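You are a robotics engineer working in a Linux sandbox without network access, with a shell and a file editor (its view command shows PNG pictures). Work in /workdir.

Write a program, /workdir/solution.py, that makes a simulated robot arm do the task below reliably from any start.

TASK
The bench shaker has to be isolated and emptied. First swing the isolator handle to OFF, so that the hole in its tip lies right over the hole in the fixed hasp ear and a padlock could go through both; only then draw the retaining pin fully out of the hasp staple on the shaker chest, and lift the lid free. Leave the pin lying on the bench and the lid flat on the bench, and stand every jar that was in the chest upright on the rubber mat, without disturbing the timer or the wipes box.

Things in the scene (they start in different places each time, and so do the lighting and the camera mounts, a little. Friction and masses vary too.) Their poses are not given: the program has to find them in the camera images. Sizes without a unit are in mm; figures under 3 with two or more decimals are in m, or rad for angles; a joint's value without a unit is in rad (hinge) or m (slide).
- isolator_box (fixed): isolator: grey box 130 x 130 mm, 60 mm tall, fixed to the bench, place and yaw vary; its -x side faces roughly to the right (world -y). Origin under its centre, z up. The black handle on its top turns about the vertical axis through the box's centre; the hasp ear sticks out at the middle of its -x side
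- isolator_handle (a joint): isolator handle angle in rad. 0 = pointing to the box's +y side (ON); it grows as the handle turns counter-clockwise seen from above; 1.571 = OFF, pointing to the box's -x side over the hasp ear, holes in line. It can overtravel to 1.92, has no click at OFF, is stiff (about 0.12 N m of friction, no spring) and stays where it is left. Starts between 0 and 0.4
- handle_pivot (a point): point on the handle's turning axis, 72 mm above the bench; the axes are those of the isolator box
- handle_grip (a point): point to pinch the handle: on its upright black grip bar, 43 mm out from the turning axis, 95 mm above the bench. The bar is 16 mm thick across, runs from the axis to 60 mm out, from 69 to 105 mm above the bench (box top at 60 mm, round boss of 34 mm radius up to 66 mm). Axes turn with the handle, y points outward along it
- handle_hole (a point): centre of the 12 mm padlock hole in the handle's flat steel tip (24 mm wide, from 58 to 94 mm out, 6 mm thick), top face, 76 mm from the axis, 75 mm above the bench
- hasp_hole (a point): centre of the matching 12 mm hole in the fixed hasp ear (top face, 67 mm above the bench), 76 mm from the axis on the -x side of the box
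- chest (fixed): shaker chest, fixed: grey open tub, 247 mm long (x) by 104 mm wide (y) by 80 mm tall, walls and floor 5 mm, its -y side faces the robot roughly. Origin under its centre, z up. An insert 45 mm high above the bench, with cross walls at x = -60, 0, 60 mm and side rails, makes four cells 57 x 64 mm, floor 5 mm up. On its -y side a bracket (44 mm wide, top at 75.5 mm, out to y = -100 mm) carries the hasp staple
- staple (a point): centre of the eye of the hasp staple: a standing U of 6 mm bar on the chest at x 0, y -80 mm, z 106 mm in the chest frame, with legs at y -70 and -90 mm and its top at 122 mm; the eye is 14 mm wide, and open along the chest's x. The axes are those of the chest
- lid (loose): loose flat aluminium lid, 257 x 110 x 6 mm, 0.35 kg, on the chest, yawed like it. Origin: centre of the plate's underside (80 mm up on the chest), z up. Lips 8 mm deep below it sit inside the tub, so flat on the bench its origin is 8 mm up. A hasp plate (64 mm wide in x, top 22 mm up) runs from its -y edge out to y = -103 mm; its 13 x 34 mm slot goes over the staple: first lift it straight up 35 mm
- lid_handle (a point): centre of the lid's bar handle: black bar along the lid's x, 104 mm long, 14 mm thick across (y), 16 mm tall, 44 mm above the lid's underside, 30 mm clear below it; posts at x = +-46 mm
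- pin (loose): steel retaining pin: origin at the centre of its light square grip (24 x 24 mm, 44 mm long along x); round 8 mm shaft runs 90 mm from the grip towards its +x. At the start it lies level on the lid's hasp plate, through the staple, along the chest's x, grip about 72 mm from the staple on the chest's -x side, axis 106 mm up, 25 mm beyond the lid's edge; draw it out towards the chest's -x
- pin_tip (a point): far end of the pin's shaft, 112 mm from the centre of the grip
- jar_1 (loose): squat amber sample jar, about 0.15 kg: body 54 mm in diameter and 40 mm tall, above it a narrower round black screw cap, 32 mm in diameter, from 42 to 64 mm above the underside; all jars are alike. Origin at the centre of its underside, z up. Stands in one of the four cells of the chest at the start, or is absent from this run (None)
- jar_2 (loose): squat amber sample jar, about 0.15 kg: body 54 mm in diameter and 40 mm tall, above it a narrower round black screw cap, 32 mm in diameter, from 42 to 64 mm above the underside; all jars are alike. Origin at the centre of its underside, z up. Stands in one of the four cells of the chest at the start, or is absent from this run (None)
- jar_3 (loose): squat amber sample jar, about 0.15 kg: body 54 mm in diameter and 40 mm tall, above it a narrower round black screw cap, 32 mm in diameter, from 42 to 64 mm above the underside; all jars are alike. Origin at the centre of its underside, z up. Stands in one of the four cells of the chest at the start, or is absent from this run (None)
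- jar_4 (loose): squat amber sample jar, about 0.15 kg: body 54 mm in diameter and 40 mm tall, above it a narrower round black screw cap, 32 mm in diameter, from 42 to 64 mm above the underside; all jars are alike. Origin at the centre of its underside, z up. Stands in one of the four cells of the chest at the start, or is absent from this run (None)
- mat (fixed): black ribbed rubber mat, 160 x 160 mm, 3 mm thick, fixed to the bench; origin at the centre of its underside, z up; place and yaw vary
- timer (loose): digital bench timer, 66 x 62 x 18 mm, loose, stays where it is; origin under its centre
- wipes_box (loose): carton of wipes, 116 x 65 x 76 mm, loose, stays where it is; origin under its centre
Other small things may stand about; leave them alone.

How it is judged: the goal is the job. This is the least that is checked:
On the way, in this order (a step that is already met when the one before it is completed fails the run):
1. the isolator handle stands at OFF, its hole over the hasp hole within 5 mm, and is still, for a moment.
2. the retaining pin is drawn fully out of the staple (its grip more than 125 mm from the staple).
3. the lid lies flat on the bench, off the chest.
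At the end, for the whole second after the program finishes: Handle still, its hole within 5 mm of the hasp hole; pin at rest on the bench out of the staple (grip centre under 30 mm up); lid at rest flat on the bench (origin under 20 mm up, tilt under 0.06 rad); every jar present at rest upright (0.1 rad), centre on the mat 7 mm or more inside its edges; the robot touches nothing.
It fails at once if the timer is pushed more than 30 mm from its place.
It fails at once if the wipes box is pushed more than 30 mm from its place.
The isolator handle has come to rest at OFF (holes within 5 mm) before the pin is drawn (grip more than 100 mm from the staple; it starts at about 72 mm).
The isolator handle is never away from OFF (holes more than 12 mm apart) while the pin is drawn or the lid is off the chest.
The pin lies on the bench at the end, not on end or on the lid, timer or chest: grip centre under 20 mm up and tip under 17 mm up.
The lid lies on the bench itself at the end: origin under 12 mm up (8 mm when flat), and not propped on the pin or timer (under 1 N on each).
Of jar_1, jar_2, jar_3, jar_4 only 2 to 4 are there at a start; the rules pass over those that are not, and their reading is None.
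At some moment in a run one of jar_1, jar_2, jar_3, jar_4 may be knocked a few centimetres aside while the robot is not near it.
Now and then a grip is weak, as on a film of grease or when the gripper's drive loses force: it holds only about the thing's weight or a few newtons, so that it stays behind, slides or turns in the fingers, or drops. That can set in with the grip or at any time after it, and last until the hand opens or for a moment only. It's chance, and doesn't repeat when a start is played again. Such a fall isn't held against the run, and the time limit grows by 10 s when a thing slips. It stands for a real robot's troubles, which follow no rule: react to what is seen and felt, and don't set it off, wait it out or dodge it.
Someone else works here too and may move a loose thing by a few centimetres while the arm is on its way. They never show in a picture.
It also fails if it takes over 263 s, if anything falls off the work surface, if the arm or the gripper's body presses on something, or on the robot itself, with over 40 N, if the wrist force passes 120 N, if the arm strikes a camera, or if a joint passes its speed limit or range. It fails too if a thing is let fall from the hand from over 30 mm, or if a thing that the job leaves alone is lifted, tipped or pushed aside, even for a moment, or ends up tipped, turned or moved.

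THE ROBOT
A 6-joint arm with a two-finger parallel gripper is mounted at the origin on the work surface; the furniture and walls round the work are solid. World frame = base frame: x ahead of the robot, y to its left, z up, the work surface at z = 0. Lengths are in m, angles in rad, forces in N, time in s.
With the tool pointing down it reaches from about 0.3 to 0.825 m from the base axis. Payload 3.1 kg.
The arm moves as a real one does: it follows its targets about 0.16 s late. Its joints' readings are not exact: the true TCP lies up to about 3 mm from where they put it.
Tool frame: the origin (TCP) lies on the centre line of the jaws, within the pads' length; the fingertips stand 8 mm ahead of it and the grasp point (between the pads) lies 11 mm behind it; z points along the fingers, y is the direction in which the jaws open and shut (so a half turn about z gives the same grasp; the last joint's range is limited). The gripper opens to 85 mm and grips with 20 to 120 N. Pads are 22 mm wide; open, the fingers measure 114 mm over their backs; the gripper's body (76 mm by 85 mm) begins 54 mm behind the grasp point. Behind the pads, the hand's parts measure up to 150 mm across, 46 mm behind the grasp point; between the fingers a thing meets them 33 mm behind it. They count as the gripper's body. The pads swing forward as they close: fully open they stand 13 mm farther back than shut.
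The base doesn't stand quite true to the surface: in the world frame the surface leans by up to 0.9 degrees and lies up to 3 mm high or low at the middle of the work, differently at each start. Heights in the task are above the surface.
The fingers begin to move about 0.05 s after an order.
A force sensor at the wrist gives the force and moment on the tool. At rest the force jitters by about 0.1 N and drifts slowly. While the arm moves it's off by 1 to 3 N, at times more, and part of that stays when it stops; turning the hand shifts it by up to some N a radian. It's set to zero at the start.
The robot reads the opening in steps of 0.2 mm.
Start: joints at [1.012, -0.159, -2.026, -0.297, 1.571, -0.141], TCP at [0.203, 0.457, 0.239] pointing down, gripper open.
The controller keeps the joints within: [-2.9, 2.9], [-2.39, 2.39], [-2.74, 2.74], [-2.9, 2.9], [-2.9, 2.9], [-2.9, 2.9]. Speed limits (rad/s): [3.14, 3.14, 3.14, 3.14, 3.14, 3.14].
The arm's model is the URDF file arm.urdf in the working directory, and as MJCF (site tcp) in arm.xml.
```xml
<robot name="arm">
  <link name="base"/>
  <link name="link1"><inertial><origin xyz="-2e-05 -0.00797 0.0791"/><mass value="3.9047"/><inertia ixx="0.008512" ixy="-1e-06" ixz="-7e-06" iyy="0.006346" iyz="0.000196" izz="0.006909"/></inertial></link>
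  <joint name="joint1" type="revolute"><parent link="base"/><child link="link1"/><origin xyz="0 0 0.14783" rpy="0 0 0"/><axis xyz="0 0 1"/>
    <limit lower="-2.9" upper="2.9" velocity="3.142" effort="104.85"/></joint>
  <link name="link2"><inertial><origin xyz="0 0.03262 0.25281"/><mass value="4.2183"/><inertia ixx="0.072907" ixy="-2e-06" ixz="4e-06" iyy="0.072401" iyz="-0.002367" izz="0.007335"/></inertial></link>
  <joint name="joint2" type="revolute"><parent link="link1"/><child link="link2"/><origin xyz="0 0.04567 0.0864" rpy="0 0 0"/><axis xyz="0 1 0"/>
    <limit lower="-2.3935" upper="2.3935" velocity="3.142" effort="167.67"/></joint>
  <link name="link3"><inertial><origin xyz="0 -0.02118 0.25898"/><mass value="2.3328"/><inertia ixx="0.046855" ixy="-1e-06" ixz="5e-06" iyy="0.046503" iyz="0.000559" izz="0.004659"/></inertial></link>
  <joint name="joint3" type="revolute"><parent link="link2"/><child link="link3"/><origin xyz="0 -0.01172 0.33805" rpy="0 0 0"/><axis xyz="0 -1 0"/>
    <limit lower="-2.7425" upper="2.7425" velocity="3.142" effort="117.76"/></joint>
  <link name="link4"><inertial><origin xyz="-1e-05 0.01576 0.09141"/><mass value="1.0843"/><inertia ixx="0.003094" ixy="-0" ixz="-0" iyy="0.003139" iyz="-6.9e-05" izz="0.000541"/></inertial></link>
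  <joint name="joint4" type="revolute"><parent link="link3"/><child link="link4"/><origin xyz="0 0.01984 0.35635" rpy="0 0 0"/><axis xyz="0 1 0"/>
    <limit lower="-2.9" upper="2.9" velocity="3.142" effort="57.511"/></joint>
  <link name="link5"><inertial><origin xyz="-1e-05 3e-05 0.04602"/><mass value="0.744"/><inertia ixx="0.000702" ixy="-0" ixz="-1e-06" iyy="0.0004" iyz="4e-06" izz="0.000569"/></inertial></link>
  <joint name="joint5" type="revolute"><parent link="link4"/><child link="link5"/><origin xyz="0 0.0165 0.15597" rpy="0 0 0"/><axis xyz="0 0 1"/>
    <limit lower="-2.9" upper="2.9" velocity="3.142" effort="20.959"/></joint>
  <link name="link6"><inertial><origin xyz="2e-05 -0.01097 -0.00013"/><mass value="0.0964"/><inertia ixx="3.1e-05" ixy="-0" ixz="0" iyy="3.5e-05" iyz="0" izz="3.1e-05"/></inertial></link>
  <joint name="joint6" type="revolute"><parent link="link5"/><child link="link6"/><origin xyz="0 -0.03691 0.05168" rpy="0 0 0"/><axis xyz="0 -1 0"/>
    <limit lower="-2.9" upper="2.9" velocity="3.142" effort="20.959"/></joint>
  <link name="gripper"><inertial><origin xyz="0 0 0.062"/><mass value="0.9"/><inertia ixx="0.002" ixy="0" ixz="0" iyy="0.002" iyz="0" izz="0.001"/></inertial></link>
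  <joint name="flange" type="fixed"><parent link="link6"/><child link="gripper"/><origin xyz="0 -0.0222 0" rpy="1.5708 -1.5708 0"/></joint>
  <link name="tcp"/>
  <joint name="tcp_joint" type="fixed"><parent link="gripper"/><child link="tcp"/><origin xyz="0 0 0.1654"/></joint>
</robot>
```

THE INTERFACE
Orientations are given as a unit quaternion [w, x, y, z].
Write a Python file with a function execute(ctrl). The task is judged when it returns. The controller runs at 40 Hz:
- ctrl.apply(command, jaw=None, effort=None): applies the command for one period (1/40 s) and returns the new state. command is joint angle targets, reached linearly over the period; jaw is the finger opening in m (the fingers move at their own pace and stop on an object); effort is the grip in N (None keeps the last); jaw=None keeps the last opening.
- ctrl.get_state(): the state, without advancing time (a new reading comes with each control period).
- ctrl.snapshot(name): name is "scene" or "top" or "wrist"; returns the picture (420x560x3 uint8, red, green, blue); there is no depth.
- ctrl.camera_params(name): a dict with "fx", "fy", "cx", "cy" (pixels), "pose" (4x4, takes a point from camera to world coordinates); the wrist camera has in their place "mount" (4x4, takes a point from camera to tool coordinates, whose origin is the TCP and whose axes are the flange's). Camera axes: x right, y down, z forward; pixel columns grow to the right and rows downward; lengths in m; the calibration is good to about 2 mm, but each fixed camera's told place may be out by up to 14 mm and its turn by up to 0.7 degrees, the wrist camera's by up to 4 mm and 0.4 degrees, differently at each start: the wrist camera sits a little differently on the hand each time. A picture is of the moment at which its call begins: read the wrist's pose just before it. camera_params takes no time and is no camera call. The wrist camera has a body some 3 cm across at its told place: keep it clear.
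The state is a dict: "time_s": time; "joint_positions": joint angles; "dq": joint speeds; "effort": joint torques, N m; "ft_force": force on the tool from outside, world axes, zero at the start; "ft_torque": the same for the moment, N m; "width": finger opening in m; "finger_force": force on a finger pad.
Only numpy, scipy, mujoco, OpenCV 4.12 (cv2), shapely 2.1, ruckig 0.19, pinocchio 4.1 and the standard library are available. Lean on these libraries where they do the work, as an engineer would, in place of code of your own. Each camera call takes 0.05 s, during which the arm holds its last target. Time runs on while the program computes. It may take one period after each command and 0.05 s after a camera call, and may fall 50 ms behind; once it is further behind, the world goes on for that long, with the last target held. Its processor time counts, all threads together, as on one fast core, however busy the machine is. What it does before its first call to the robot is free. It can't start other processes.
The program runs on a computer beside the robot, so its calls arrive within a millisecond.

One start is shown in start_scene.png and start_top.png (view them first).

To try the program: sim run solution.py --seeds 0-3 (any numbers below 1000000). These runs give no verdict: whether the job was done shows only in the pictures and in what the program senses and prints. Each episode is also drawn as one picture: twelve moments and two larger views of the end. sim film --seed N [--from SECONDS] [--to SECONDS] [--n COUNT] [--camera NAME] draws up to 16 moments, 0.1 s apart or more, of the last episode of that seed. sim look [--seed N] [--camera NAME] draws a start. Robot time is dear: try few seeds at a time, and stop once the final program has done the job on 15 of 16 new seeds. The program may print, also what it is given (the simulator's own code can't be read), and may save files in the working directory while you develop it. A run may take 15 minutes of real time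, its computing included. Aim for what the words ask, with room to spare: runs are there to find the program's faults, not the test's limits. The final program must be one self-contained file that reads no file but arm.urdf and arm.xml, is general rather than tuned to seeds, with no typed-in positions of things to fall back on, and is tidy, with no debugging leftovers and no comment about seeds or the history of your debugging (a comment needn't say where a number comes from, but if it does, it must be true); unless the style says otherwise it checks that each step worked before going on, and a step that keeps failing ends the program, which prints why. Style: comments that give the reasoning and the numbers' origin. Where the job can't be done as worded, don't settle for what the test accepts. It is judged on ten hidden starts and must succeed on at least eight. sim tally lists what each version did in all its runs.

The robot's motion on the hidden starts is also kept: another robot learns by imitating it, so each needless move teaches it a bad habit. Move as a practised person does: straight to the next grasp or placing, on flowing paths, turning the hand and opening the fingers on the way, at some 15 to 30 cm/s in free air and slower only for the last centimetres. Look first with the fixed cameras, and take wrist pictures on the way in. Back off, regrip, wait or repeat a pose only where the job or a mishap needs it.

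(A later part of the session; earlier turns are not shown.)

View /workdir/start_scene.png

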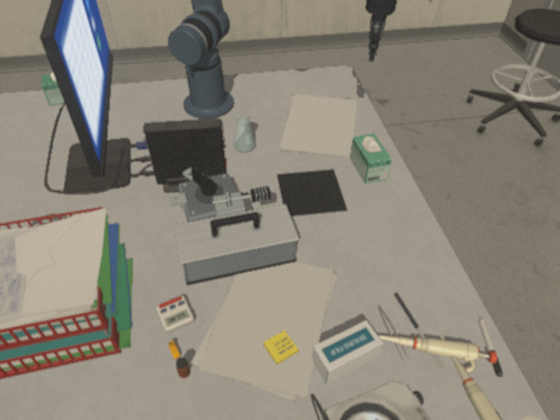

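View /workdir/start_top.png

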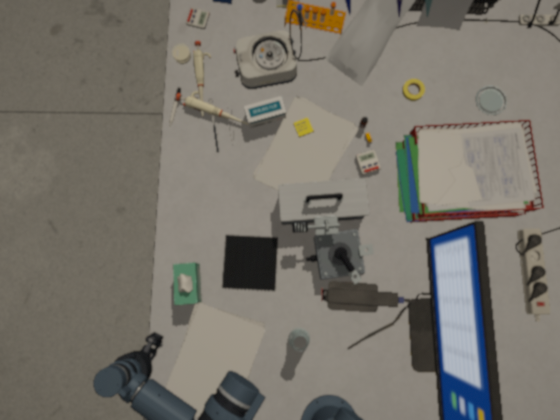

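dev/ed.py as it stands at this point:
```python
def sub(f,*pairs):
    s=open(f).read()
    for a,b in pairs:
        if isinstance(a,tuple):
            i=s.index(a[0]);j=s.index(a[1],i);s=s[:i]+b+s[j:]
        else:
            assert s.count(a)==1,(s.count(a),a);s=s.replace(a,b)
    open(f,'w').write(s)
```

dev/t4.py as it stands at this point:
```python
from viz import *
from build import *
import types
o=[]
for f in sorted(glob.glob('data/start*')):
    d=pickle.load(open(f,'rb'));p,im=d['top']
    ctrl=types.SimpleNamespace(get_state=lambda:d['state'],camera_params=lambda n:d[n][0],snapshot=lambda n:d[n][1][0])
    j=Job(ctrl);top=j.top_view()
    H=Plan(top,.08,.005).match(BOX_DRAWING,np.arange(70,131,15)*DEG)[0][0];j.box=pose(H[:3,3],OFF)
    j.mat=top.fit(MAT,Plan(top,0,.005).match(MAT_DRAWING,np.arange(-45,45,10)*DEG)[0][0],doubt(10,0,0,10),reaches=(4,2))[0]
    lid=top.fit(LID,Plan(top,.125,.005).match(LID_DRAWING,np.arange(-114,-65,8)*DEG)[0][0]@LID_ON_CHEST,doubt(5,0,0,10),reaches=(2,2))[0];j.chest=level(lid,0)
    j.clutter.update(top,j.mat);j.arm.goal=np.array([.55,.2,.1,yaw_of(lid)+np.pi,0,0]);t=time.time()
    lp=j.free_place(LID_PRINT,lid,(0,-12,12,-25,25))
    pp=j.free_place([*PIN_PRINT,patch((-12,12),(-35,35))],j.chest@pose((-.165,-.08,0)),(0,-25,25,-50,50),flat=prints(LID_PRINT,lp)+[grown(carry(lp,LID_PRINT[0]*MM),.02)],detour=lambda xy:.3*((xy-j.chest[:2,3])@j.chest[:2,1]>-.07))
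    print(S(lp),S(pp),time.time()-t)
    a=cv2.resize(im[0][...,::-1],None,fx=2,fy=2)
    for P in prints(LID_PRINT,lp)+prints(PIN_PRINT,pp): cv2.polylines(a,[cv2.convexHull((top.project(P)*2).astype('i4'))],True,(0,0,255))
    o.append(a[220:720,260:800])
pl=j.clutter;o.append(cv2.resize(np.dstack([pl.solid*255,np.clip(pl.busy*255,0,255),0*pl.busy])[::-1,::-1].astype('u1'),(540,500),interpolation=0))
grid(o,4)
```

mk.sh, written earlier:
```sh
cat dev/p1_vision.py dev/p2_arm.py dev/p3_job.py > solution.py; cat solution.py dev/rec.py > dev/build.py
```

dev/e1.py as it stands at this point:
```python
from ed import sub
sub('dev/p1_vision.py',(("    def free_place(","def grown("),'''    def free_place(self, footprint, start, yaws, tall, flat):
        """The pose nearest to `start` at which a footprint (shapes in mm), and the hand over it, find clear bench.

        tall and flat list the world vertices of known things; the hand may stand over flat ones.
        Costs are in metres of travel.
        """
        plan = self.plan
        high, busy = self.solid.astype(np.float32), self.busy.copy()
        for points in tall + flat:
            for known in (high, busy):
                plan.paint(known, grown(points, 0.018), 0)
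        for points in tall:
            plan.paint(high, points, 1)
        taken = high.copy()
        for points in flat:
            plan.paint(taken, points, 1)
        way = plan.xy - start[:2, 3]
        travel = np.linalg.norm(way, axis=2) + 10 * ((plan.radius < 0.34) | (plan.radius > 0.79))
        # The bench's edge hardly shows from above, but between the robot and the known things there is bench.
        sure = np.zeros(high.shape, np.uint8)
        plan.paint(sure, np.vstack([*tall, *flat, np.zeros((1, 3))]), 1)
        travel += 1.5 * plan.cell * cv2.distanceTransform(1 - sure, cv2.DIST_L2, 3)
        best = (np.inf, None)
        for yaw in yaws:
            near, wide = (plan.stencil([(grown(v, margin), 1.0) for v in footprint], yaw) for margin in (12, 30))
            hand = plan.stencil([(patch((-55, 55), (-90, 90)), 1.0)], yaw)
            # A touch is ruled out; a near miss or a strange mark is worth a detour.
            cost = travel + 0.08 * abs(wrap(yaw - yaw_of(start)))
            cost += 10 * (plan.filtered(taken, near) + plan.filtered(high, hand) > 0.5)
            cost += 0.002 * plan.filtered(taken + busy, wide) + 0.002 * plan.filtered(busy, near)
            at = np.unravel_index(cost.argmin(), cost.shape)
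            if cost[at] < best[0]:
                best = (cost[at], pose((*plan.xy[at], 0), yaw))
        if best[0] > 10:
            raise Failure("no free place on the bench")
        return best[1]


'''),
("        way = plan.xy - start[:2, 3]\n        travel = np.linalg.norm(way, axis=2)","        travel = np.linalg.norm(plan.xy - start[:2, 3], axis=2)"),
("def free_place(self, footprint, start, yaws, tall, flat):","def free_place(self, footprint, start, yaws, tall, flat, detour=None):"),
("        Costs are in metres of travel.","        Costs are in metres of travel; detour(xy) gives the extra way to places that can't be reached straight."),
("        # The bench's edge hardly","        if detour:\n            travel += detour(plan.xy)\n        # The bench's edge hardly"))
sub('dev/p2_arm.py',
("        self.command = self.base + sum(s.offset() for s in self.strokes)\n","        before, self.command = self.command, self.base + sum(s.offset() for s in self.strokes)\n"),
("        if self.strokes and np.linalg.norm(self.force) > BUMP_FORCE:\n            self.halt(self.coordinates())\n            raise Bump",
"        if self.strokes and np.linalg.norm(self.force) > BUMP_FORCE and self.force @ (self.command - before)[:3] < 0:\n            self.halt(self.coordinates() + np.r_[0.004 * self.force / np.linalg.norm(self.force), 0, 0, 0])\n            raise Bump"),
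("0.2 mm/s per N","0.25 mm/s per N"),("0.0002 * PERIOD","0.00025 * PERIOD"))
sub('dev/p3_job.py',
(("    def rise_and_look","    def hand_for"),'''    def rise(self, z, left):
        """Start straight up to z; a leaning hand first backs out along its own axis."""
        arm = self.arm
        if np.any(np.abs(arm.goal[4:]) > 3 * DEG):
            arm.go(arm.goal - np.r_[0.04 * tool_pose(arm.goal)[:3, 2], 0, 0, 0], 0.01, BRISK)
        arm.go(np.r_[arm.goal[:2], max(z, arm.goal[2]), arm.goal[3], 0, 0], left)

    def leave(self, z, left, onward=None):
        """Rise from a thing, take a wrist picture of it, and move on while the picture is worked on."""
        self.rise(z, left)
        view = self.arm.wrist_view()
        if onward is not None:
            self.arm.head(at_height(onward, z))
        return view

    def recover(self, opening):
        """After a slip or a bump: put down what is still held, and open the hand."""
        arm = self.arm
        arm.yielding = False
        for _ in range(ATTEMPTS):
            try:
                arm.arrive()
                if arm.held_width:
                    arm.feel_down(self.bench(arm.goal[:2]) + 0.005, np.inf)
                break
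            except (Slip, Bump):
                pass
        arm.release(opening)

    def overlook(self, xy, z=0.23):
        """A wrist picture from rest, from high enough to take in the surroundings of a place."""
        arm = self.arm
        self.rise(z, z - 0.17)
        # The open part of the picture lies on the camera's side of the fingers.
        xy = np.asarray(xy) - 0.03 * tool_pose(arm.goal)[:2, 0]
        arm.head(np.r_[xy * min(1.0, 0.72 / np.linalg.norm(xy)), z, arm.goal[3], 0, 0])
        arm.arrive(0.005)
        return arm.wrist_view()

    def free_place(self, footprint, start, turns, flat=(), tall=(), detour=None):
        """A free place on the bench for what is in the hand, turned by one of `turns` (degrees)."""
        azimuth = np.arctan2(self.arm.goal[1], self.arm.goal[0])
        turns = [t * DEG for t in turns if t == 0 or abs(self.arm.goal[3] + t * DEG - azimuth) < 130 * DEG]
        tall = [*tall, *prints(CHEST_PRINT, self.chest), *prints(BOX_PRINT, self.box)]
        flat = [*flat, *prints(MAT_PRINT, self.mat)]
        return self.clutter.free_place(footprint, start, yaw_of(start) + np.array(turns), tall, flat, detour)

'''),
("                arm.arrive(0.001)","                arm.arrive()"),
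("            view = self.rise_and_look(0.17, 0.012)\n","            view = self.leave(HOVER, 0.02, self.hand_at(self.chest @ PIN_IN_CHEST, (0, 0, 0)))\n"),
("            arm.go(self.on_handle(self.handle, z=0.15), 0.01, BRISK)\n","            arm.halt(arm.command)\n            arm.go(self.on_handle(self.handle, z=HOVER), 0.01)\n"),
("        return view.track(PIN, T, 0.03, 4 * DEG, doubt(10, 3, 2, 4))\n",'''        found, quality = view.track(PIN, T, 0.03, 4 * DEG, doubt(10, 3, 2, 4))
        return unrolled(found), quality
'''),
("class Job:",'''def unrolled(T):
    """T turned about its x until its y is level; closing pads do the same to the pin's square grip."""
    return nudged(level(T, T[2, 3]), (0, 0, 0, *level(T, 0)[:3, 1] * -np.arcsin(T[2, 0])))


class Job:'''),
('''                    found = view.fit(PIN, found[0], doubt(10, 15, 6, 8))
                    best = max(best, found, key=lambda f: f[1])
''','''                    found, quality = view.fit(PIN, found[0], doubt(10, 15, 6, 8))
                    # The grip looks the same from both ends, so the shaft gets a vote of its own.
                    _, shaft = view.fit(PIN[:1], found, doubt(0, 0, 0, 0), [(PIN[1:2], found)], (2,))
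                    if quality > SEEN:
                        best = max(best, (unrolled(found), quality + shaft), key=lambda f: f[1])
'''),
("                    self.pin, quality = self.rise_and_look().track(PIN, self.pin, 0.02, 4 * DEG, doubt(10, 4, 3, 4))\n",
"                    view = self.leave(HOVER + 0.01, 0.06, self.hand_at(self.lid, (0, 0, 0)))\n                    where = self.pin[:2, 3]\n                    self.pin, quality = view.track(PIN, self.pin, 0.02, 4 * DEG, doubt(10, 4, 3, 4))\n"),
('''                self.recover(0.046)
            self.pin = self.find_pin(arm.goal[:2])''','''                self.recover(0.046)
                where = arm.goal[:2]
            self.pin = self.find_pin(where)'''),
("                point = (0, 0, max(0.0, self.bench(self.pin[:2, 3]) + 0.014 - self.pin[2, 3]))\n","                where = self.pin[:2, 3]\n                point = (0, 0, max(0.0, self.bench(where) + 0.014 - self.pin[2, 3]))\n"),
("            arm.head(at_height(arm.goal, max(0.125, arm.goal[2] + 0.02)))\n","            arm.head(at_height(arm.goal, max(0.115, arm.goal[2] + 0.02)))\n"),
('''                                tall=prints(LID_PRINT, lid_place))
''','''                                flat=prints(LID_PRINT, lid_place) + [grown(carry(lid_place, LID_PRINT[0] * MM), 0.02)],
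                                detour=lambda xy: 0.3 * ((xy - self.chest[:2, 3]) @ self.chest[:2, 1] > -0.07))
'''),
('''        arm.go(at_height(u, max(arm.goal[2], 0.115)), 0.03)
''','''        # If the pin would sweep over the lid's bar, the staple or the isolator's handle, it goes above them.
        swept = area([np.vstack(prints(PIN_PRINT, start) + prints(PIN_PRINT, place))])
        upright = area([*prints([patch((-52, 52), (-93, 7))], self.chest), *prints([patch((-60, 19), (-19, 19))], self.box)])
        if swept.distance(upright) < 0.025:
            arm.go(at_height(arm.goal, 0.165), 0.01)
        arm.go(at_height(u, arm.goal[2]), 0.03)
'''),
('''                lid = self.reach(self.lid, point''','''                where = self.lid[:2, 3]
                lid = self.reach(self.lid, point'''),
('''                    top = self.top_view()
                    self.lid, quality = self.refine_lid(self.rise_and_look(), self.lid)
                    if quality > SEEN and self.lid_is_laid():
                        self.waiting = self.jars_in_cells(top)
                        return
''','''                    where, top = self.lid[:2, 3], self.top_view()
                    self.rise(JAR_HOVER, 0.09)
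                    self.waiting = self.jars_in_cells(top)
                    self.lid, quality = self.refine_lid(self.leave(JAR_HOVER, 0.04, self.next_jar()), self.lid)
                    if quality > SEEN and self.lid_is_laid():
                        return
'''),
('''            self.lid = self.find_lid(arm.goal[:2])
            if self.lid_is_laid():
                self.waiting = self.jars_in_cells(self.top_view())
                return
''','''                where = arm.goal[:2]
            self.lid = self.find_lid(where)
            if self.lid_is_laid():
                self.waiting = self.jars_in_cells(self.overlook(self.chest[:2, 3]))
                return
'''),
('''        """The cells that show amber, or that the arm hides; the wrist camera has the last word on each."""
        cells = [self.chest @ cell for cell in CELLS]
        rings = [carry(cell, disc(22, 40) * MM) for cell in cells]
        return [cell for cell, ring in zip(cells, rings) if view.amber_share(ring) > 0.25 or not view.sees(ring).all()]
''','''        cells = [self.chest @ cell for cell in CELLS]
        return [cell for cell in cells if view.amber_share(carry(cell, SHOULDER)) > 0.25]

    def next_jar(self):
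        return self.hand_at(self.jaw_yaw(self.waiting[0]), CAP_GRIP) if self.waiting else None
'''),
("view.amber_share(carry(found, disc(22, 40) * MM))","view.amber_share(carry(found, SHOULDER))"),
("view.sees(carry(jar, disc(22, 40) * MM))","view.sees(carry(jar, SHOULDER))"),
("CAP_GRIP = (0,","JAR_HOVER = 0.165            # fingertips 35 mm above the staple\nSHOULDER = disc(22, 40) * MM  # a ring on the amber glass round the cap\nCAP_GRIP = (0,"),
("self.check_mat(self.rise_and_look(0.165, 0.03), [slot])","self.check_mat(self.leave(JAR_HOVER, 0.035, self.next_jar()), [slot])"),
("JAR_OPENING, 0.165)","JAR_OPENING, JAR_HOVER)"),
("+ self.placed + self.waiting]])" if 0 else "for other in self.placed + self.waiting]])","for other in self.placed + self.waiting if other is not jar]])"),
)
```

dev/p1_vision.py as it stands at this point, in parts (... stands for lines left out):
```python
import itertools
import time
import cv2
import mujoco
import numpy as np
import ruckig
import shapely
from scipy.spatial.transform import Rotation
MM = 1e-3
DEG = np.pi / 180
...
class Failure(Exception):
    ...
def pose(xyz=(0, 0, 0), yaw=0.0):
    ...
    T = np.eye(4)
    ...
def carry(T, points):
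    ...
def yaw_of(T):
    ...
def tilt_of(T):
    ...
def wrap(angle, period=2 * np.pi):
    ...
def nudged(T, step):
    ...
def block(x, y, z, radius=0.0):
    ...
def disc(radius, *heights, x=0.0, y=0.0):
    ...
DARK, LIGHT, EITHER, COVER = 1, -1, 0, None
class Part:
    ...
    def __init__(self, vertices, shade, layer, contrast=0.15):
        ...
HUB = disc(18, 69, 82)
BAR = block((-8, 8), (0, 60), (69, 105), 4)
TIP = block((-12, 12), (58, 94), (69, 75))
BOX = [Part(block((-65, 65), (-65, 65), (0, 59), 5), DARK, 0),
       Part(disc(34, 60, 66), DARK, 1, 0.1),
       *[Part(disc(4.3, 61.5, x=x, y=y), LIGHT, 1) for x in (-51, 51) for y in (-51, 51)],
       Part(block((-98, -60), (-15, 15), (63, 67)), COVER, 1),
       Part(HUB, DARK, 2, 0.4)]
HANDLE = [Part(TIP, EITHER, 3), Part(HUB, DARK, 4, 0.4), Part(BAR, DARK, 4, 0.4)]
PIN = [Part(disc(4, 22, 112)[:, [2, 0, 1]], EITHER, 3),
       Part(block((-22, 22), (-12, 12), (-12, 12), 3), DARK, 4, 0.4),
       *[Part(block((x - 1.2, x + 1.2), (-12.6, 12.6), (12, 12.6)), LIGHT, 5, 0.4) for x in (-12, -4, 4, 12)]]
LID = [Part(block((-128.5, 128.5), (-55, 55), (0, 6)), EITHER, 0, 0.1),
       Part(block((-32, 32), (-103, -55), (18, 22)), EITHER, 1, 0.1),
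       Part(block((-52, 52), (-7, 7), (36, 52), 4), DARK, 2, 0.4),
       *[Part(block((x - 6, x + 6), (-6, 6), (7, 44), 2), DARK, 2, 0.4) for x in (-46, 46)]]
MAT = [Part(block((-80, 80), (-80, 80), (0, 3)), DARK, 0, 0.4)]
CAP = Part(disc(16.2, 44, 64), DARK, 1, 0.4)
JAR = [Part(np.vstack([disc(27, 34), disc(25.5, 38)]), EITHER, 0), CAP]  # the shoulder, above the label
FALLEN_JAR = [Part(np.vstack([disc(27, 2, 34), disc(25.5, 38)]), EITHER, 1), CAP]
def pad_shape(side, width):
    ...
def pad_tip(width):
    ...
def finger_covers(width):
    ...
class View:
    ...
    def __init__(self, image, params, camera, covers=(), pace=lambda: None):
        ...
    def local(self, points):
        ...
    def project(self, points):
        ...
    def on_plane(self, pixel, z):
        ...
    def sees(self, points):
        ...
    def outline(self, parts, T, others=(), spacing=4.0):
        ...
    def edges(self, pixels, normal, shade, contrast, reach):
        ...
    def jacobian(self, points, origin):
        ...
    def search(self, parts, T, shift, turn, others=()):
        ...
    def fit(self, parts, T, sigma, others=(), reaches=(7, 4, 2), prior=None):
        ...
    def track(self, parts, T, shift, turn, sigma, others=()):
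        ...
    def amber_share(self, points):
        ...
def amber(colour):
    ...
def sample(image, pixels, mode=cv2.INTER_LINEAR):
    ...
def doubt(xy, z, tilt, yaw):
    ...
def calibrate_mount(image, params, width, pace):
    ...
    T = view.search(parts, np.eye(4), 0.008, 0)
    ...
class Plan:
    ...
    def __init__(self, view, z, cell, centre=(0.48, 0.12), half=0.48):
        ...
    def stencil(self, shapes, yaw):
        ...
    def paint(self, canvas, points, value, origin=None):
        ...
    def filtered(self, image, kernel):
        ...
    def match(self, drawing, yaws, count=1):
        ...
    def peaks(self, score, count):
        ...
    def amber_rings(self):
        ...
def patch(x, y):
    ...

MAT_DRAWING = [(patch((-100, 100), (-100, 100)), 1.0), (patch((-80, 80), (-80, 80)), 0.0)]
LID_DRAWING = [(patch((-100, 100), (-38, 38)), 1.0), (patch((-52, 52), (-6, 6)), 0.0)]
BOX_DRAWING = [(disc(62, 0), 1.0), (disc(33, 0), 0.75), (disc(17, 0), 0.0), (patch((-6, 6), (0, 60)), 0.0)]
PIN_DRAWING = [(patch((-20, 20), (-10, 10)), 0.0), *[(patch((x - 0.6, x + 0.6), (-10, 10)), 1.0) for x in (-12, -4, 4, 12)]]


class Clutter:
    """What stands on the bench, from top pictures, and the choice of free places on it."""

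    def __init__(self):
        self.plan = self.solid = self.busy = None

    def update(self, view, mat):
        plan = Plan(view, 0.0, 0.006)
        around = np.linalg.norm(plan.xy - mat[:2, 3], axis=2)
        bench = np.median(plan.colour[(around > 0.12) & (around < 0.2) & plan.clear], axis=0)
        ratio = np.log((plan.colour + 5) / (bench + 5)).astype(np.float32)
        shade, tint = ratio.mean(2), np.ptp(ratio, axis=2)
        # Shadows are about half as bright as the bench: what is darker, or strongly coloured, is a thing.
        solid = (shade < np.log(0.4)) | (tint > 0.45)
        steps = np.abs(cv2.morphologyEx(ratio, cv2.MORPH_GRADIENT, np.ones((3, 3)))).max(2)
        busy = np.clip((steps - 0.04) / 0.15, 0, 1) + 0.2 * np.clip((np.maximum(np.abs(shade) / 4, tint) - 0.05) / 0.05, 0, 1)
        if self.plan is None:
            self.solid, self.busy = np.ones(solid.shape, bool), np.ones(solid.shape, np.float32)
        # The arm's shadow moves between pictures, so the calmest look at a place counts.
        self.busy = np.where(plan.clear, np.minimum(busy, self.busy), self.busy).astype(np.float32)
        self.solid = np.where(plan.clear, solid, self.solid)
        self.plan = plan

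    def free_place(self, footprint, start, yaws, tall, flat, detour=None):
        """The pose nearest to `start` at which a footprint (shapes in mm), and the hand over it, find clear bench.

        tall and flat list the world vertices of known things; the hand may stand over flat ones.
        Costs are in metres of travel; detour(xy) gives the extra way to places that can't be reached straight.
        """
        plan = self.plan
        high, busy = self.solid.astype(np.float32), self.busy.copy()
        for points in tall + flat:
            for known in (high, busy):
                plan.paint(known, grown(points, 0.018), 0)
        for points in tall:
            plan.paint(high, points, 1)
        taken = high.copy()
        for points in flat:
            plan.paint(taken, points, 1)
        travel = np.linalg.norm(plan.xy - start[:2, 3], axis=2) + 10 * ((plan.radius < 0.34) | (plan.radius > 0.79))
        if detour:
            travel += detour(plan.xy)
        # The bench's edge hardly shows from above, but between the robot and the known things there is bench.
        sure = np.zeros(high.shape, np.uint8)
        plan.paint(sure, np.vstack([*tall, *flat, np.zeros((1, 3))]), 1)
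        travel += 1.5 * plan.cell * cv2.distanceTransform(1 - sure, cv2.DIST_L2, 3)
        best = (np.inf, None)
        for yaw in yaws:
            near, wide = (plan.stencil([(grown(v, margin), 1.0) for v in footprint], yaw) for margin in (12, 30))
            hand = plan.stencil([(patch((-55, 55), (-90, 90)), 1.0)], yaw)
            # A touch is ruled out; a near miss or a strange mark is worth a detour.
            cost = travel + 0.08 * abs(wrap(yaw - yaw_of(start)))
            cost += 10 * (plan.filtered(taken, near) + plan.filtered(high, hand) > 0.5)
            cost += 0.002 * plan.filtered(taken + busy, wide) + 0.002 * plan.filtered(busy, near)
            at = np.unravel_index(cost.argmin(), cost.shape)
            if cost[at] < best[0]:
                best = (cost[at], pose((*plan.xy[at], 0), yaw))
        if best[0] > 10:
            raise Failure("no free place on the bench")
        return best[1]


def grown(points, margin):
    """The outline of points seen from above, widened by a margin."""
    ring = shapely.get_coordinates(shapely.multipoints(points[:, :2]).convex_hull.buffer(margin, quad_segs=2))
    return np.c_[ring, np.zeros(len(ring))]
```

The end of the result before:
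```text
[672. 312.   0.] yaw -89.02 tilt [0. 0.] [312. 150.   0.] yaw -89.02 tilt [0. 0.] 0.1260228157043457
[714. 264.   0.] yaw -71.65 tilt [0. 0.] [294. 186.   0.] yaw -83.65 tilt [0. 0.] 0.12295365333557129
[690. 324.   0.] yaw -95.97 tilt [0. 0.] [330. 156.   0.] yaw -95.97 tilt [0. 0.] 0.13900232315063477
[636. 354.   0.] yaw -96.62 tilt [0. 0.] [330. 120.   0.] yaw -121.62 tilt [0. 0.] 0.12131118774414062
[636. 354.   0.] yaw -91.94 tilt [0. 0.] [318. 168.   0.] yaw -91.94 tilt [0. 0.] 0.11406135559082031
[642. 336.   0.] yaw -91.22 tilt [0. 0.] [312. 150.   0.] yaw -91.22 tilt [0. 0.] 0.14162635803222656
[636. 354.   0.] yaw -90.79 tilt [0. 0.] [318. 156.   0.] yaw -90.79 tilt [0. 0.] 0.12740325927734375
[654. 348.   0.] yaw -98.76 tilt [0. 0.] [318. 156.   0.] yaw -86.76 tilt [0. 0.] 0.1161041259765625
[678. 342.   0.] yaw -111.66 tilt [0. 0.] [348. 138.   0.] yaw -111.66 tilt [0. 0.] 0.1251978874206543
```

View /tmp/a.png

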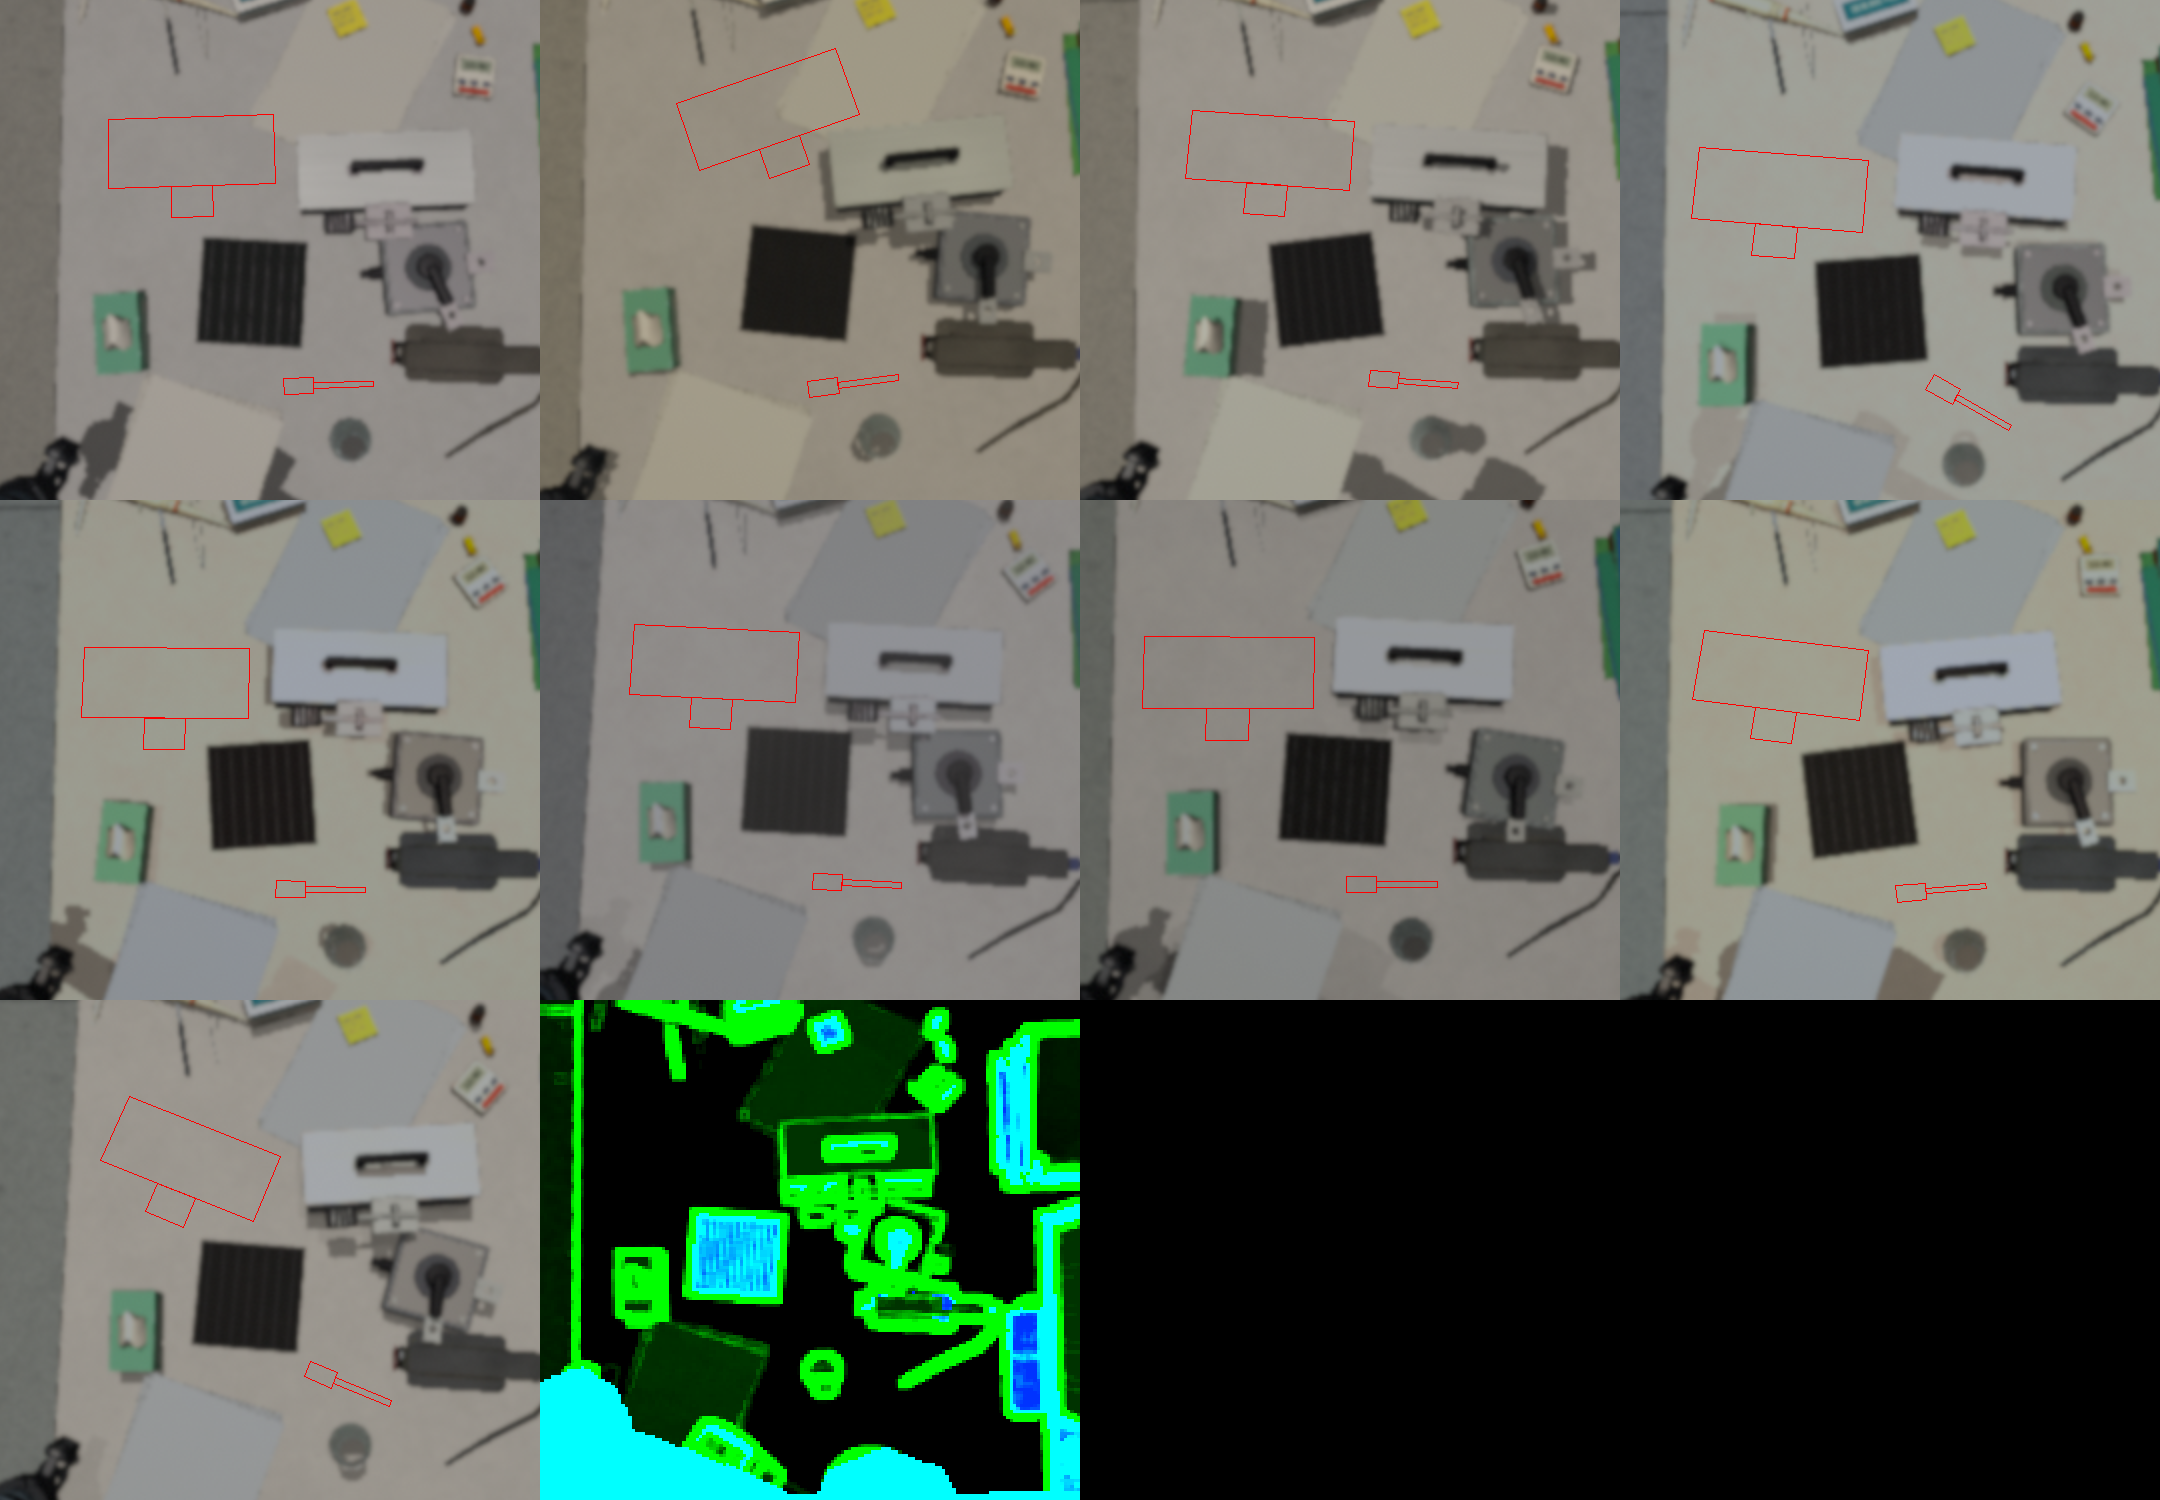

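```bash
cd /workdir; cat > dev/e2.py <<'E'
from ed import sub
sub('dev/p1_vision.py',(("class Clutter:","def grown("),'''class Clutter:
    """What stands on the bench, from top pictures, and the choice of free places on it."""

    def __init__(self):
        self.plan = self.solid = self.busy = None

    def update(self, view, mat):
        plan = Plan(view, 0.0, 0.006)
        around = np.linalg.norm(plan.xy - mat[:2, 3], axis=2)
        bench = np.median(plan.colour[(around > 0.12) & (around < 0.2) & plan.clear], axis=0)
        ratio = np.log((plan.colour + 5) / (bench + 5)).astype(np.float32)
        tint = np.ptp(ratio, axis=2)
        # Shadows are about half as bright as the bench: what is darker, or strongly coloured, is a thing.
        solid = (ratio.mean(2) < np.log(0.4)) | (tint > 0.33)
        # Any other sharp outline may be one too (glass, or something grey); a faint one is paper.
        steps = cv2.morphologyEx(ratio, cv2.MORPH_GRADIENT, np.ones((3, 3))).max(2)
        busy = np.maximum(np.clip((steps - 0.04) / 0.2, 0, 1) ** 2, 0.03 * (tint > 0.06))
        if self.plan is None:
            self.solid, self.busy = np.ones(solid.shape, bool), np.ones(solid.shape)
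        # The arm's shadow moves between pictures, so the calmest look at a place counts.
        self.busy = np.where(plan.clear, np.minimum(busy, self.busy), self.busy)
        self.solid = np.where(plan.clear, solid, self.solid)
        self.plan = plan

    def free_place(self, footprint, start, yaws, tall, flat, detour):
        """The pose nearest to `start` at which a footprint (shapes in mm), and the hand over it, find clear bench.

        tall and flat list the world vertices of known things; the hand may stand over flat ones.
        Costs are in metres of travel; detour(xy) is the extra way to places that can't be reached straight.
        """
        plan = self.plan
        high, strange = self.solid.astype(np.float32), np.maximum(self.busy, self.solid).astype(np.float32)
        for points in tall + flat:
            outline = grown(points, 0.025)
            plan.paint(high, outline, 0)
            plan.paint(strange, outline, 0)
        for points in tall:
            plan.paint(high, points, 1)
        taken = high.copy()
        for points in flat:
            plan.paint(taken, points, 1)
        travel = np.linalg.norm(plan.xy - start[:2, 3], axis=2) + detour(plan.xy)
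        travel += 10 * ((plan.radius < 0.34) | (plan.radius > 0.79))
        # The bench's edge hardly shows from above, but between the robot and the known things there is bench.
        sure = np.zeros(high.shape, np.uint8)
        plan.paint(sure, np.vstack([*tall, *flat, np.zeros((1, 3))]), 1)
        travel += 0.7 * plan.cell * cv2.distanceTransform(1 - sure, cv2.DIST_L2, 3)
        # A touch is ruled out; a near miss, or anything unexplained within 75 mm, is worth a detour.
        hand = patch((-55, 55), (-90, 90))
        near, wide, berth = ([grown(shape, margin) for shape in footprint] for margin in (12, 30, 75))
        best = (np.inf, None)
        for yaw in yaws:
            def overlap(image, *layers):
                return plan.filtered(image, plan.stencil([(v, w) for shapes, w in layers for v in shapes], yaw))

            cost = travel + 0.08 * abs(wrap(yaw - yaw_of(start)))
            cost += overlap(taken, (wide, 0.002), (near, 10)) + overlap(high, ([hand], 10))
            cost += overlap(strange, (berth, 0.001), ([hand, *wide], 0.003), (near, 0.006))
            at = np.unravel_index(cost.argmin(), cost.shape)
            if cost[at] < best[0]:
                best = (cost[at], pose((*plan.xy[at], 0), yaw))
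        if best[0] > 9:
            raise Failure("no free place on the bench")
        return best[1]


'''))
sub('dev/p3_job.py',("detour=None):","detour=lambda xy: 0.0):"))
E
python dev/e2.py; sh dev/mk.sh; python dev/t4.py
```

View /tmp/a.png

```text
[708. 252.   0.] yaw -64.02 tilt [0. 0.] [312. 264.   0.] yaw -89.02 tilt [0. 0.] 0.09821343421936035
[678. 282.   0.] yaw -58.65 tilt [0. 0.] [306. 264.   0.] yaw -83.65 tilt [0. 0.] 0.10204219818115234
[684. 324.   0.] yaw -95.97 tilt [0. 0.] [330. 222.   0.] yaw -70.97 tilt [0. 0.] 0.10481452941894531
[642. 342.   0.] yaw -96.62 tilt [0. 0.] [306. 222.   0.] yaw -71.62 tilt [0. 0.] 0.08969926834106445
[642. 354.   0.] yaw -91.94 tilt [0. 0.] [324. 282.   0.] yaw -91.94 tilt [0. 0.] 0.09222579002380371
[672. 318.   0.] yaw -91.22 tilt [0. 0.] [318. 252.   0.] yaw -91.22 tilt [0. 0.] 0.08942151069641113
[654. 354.   0.] yaw -90.79 tilt [0. 0.] [318. 264.   0.] yaw -90.79 tilt [0. 0.] 0.09165763854980469
[702. 300.   0.] yaw -61.76 tilt [0. 0.] [318. 258.   0.] yaw -86.76 tilt [0. 0.] 0.09399056434631348
[690. 318.   0.] yaw -86.66 tilt [0. 0.] [324. 276.   0.] yaw -86.66 tilt [0. 0.] 0.0980386734008789
```

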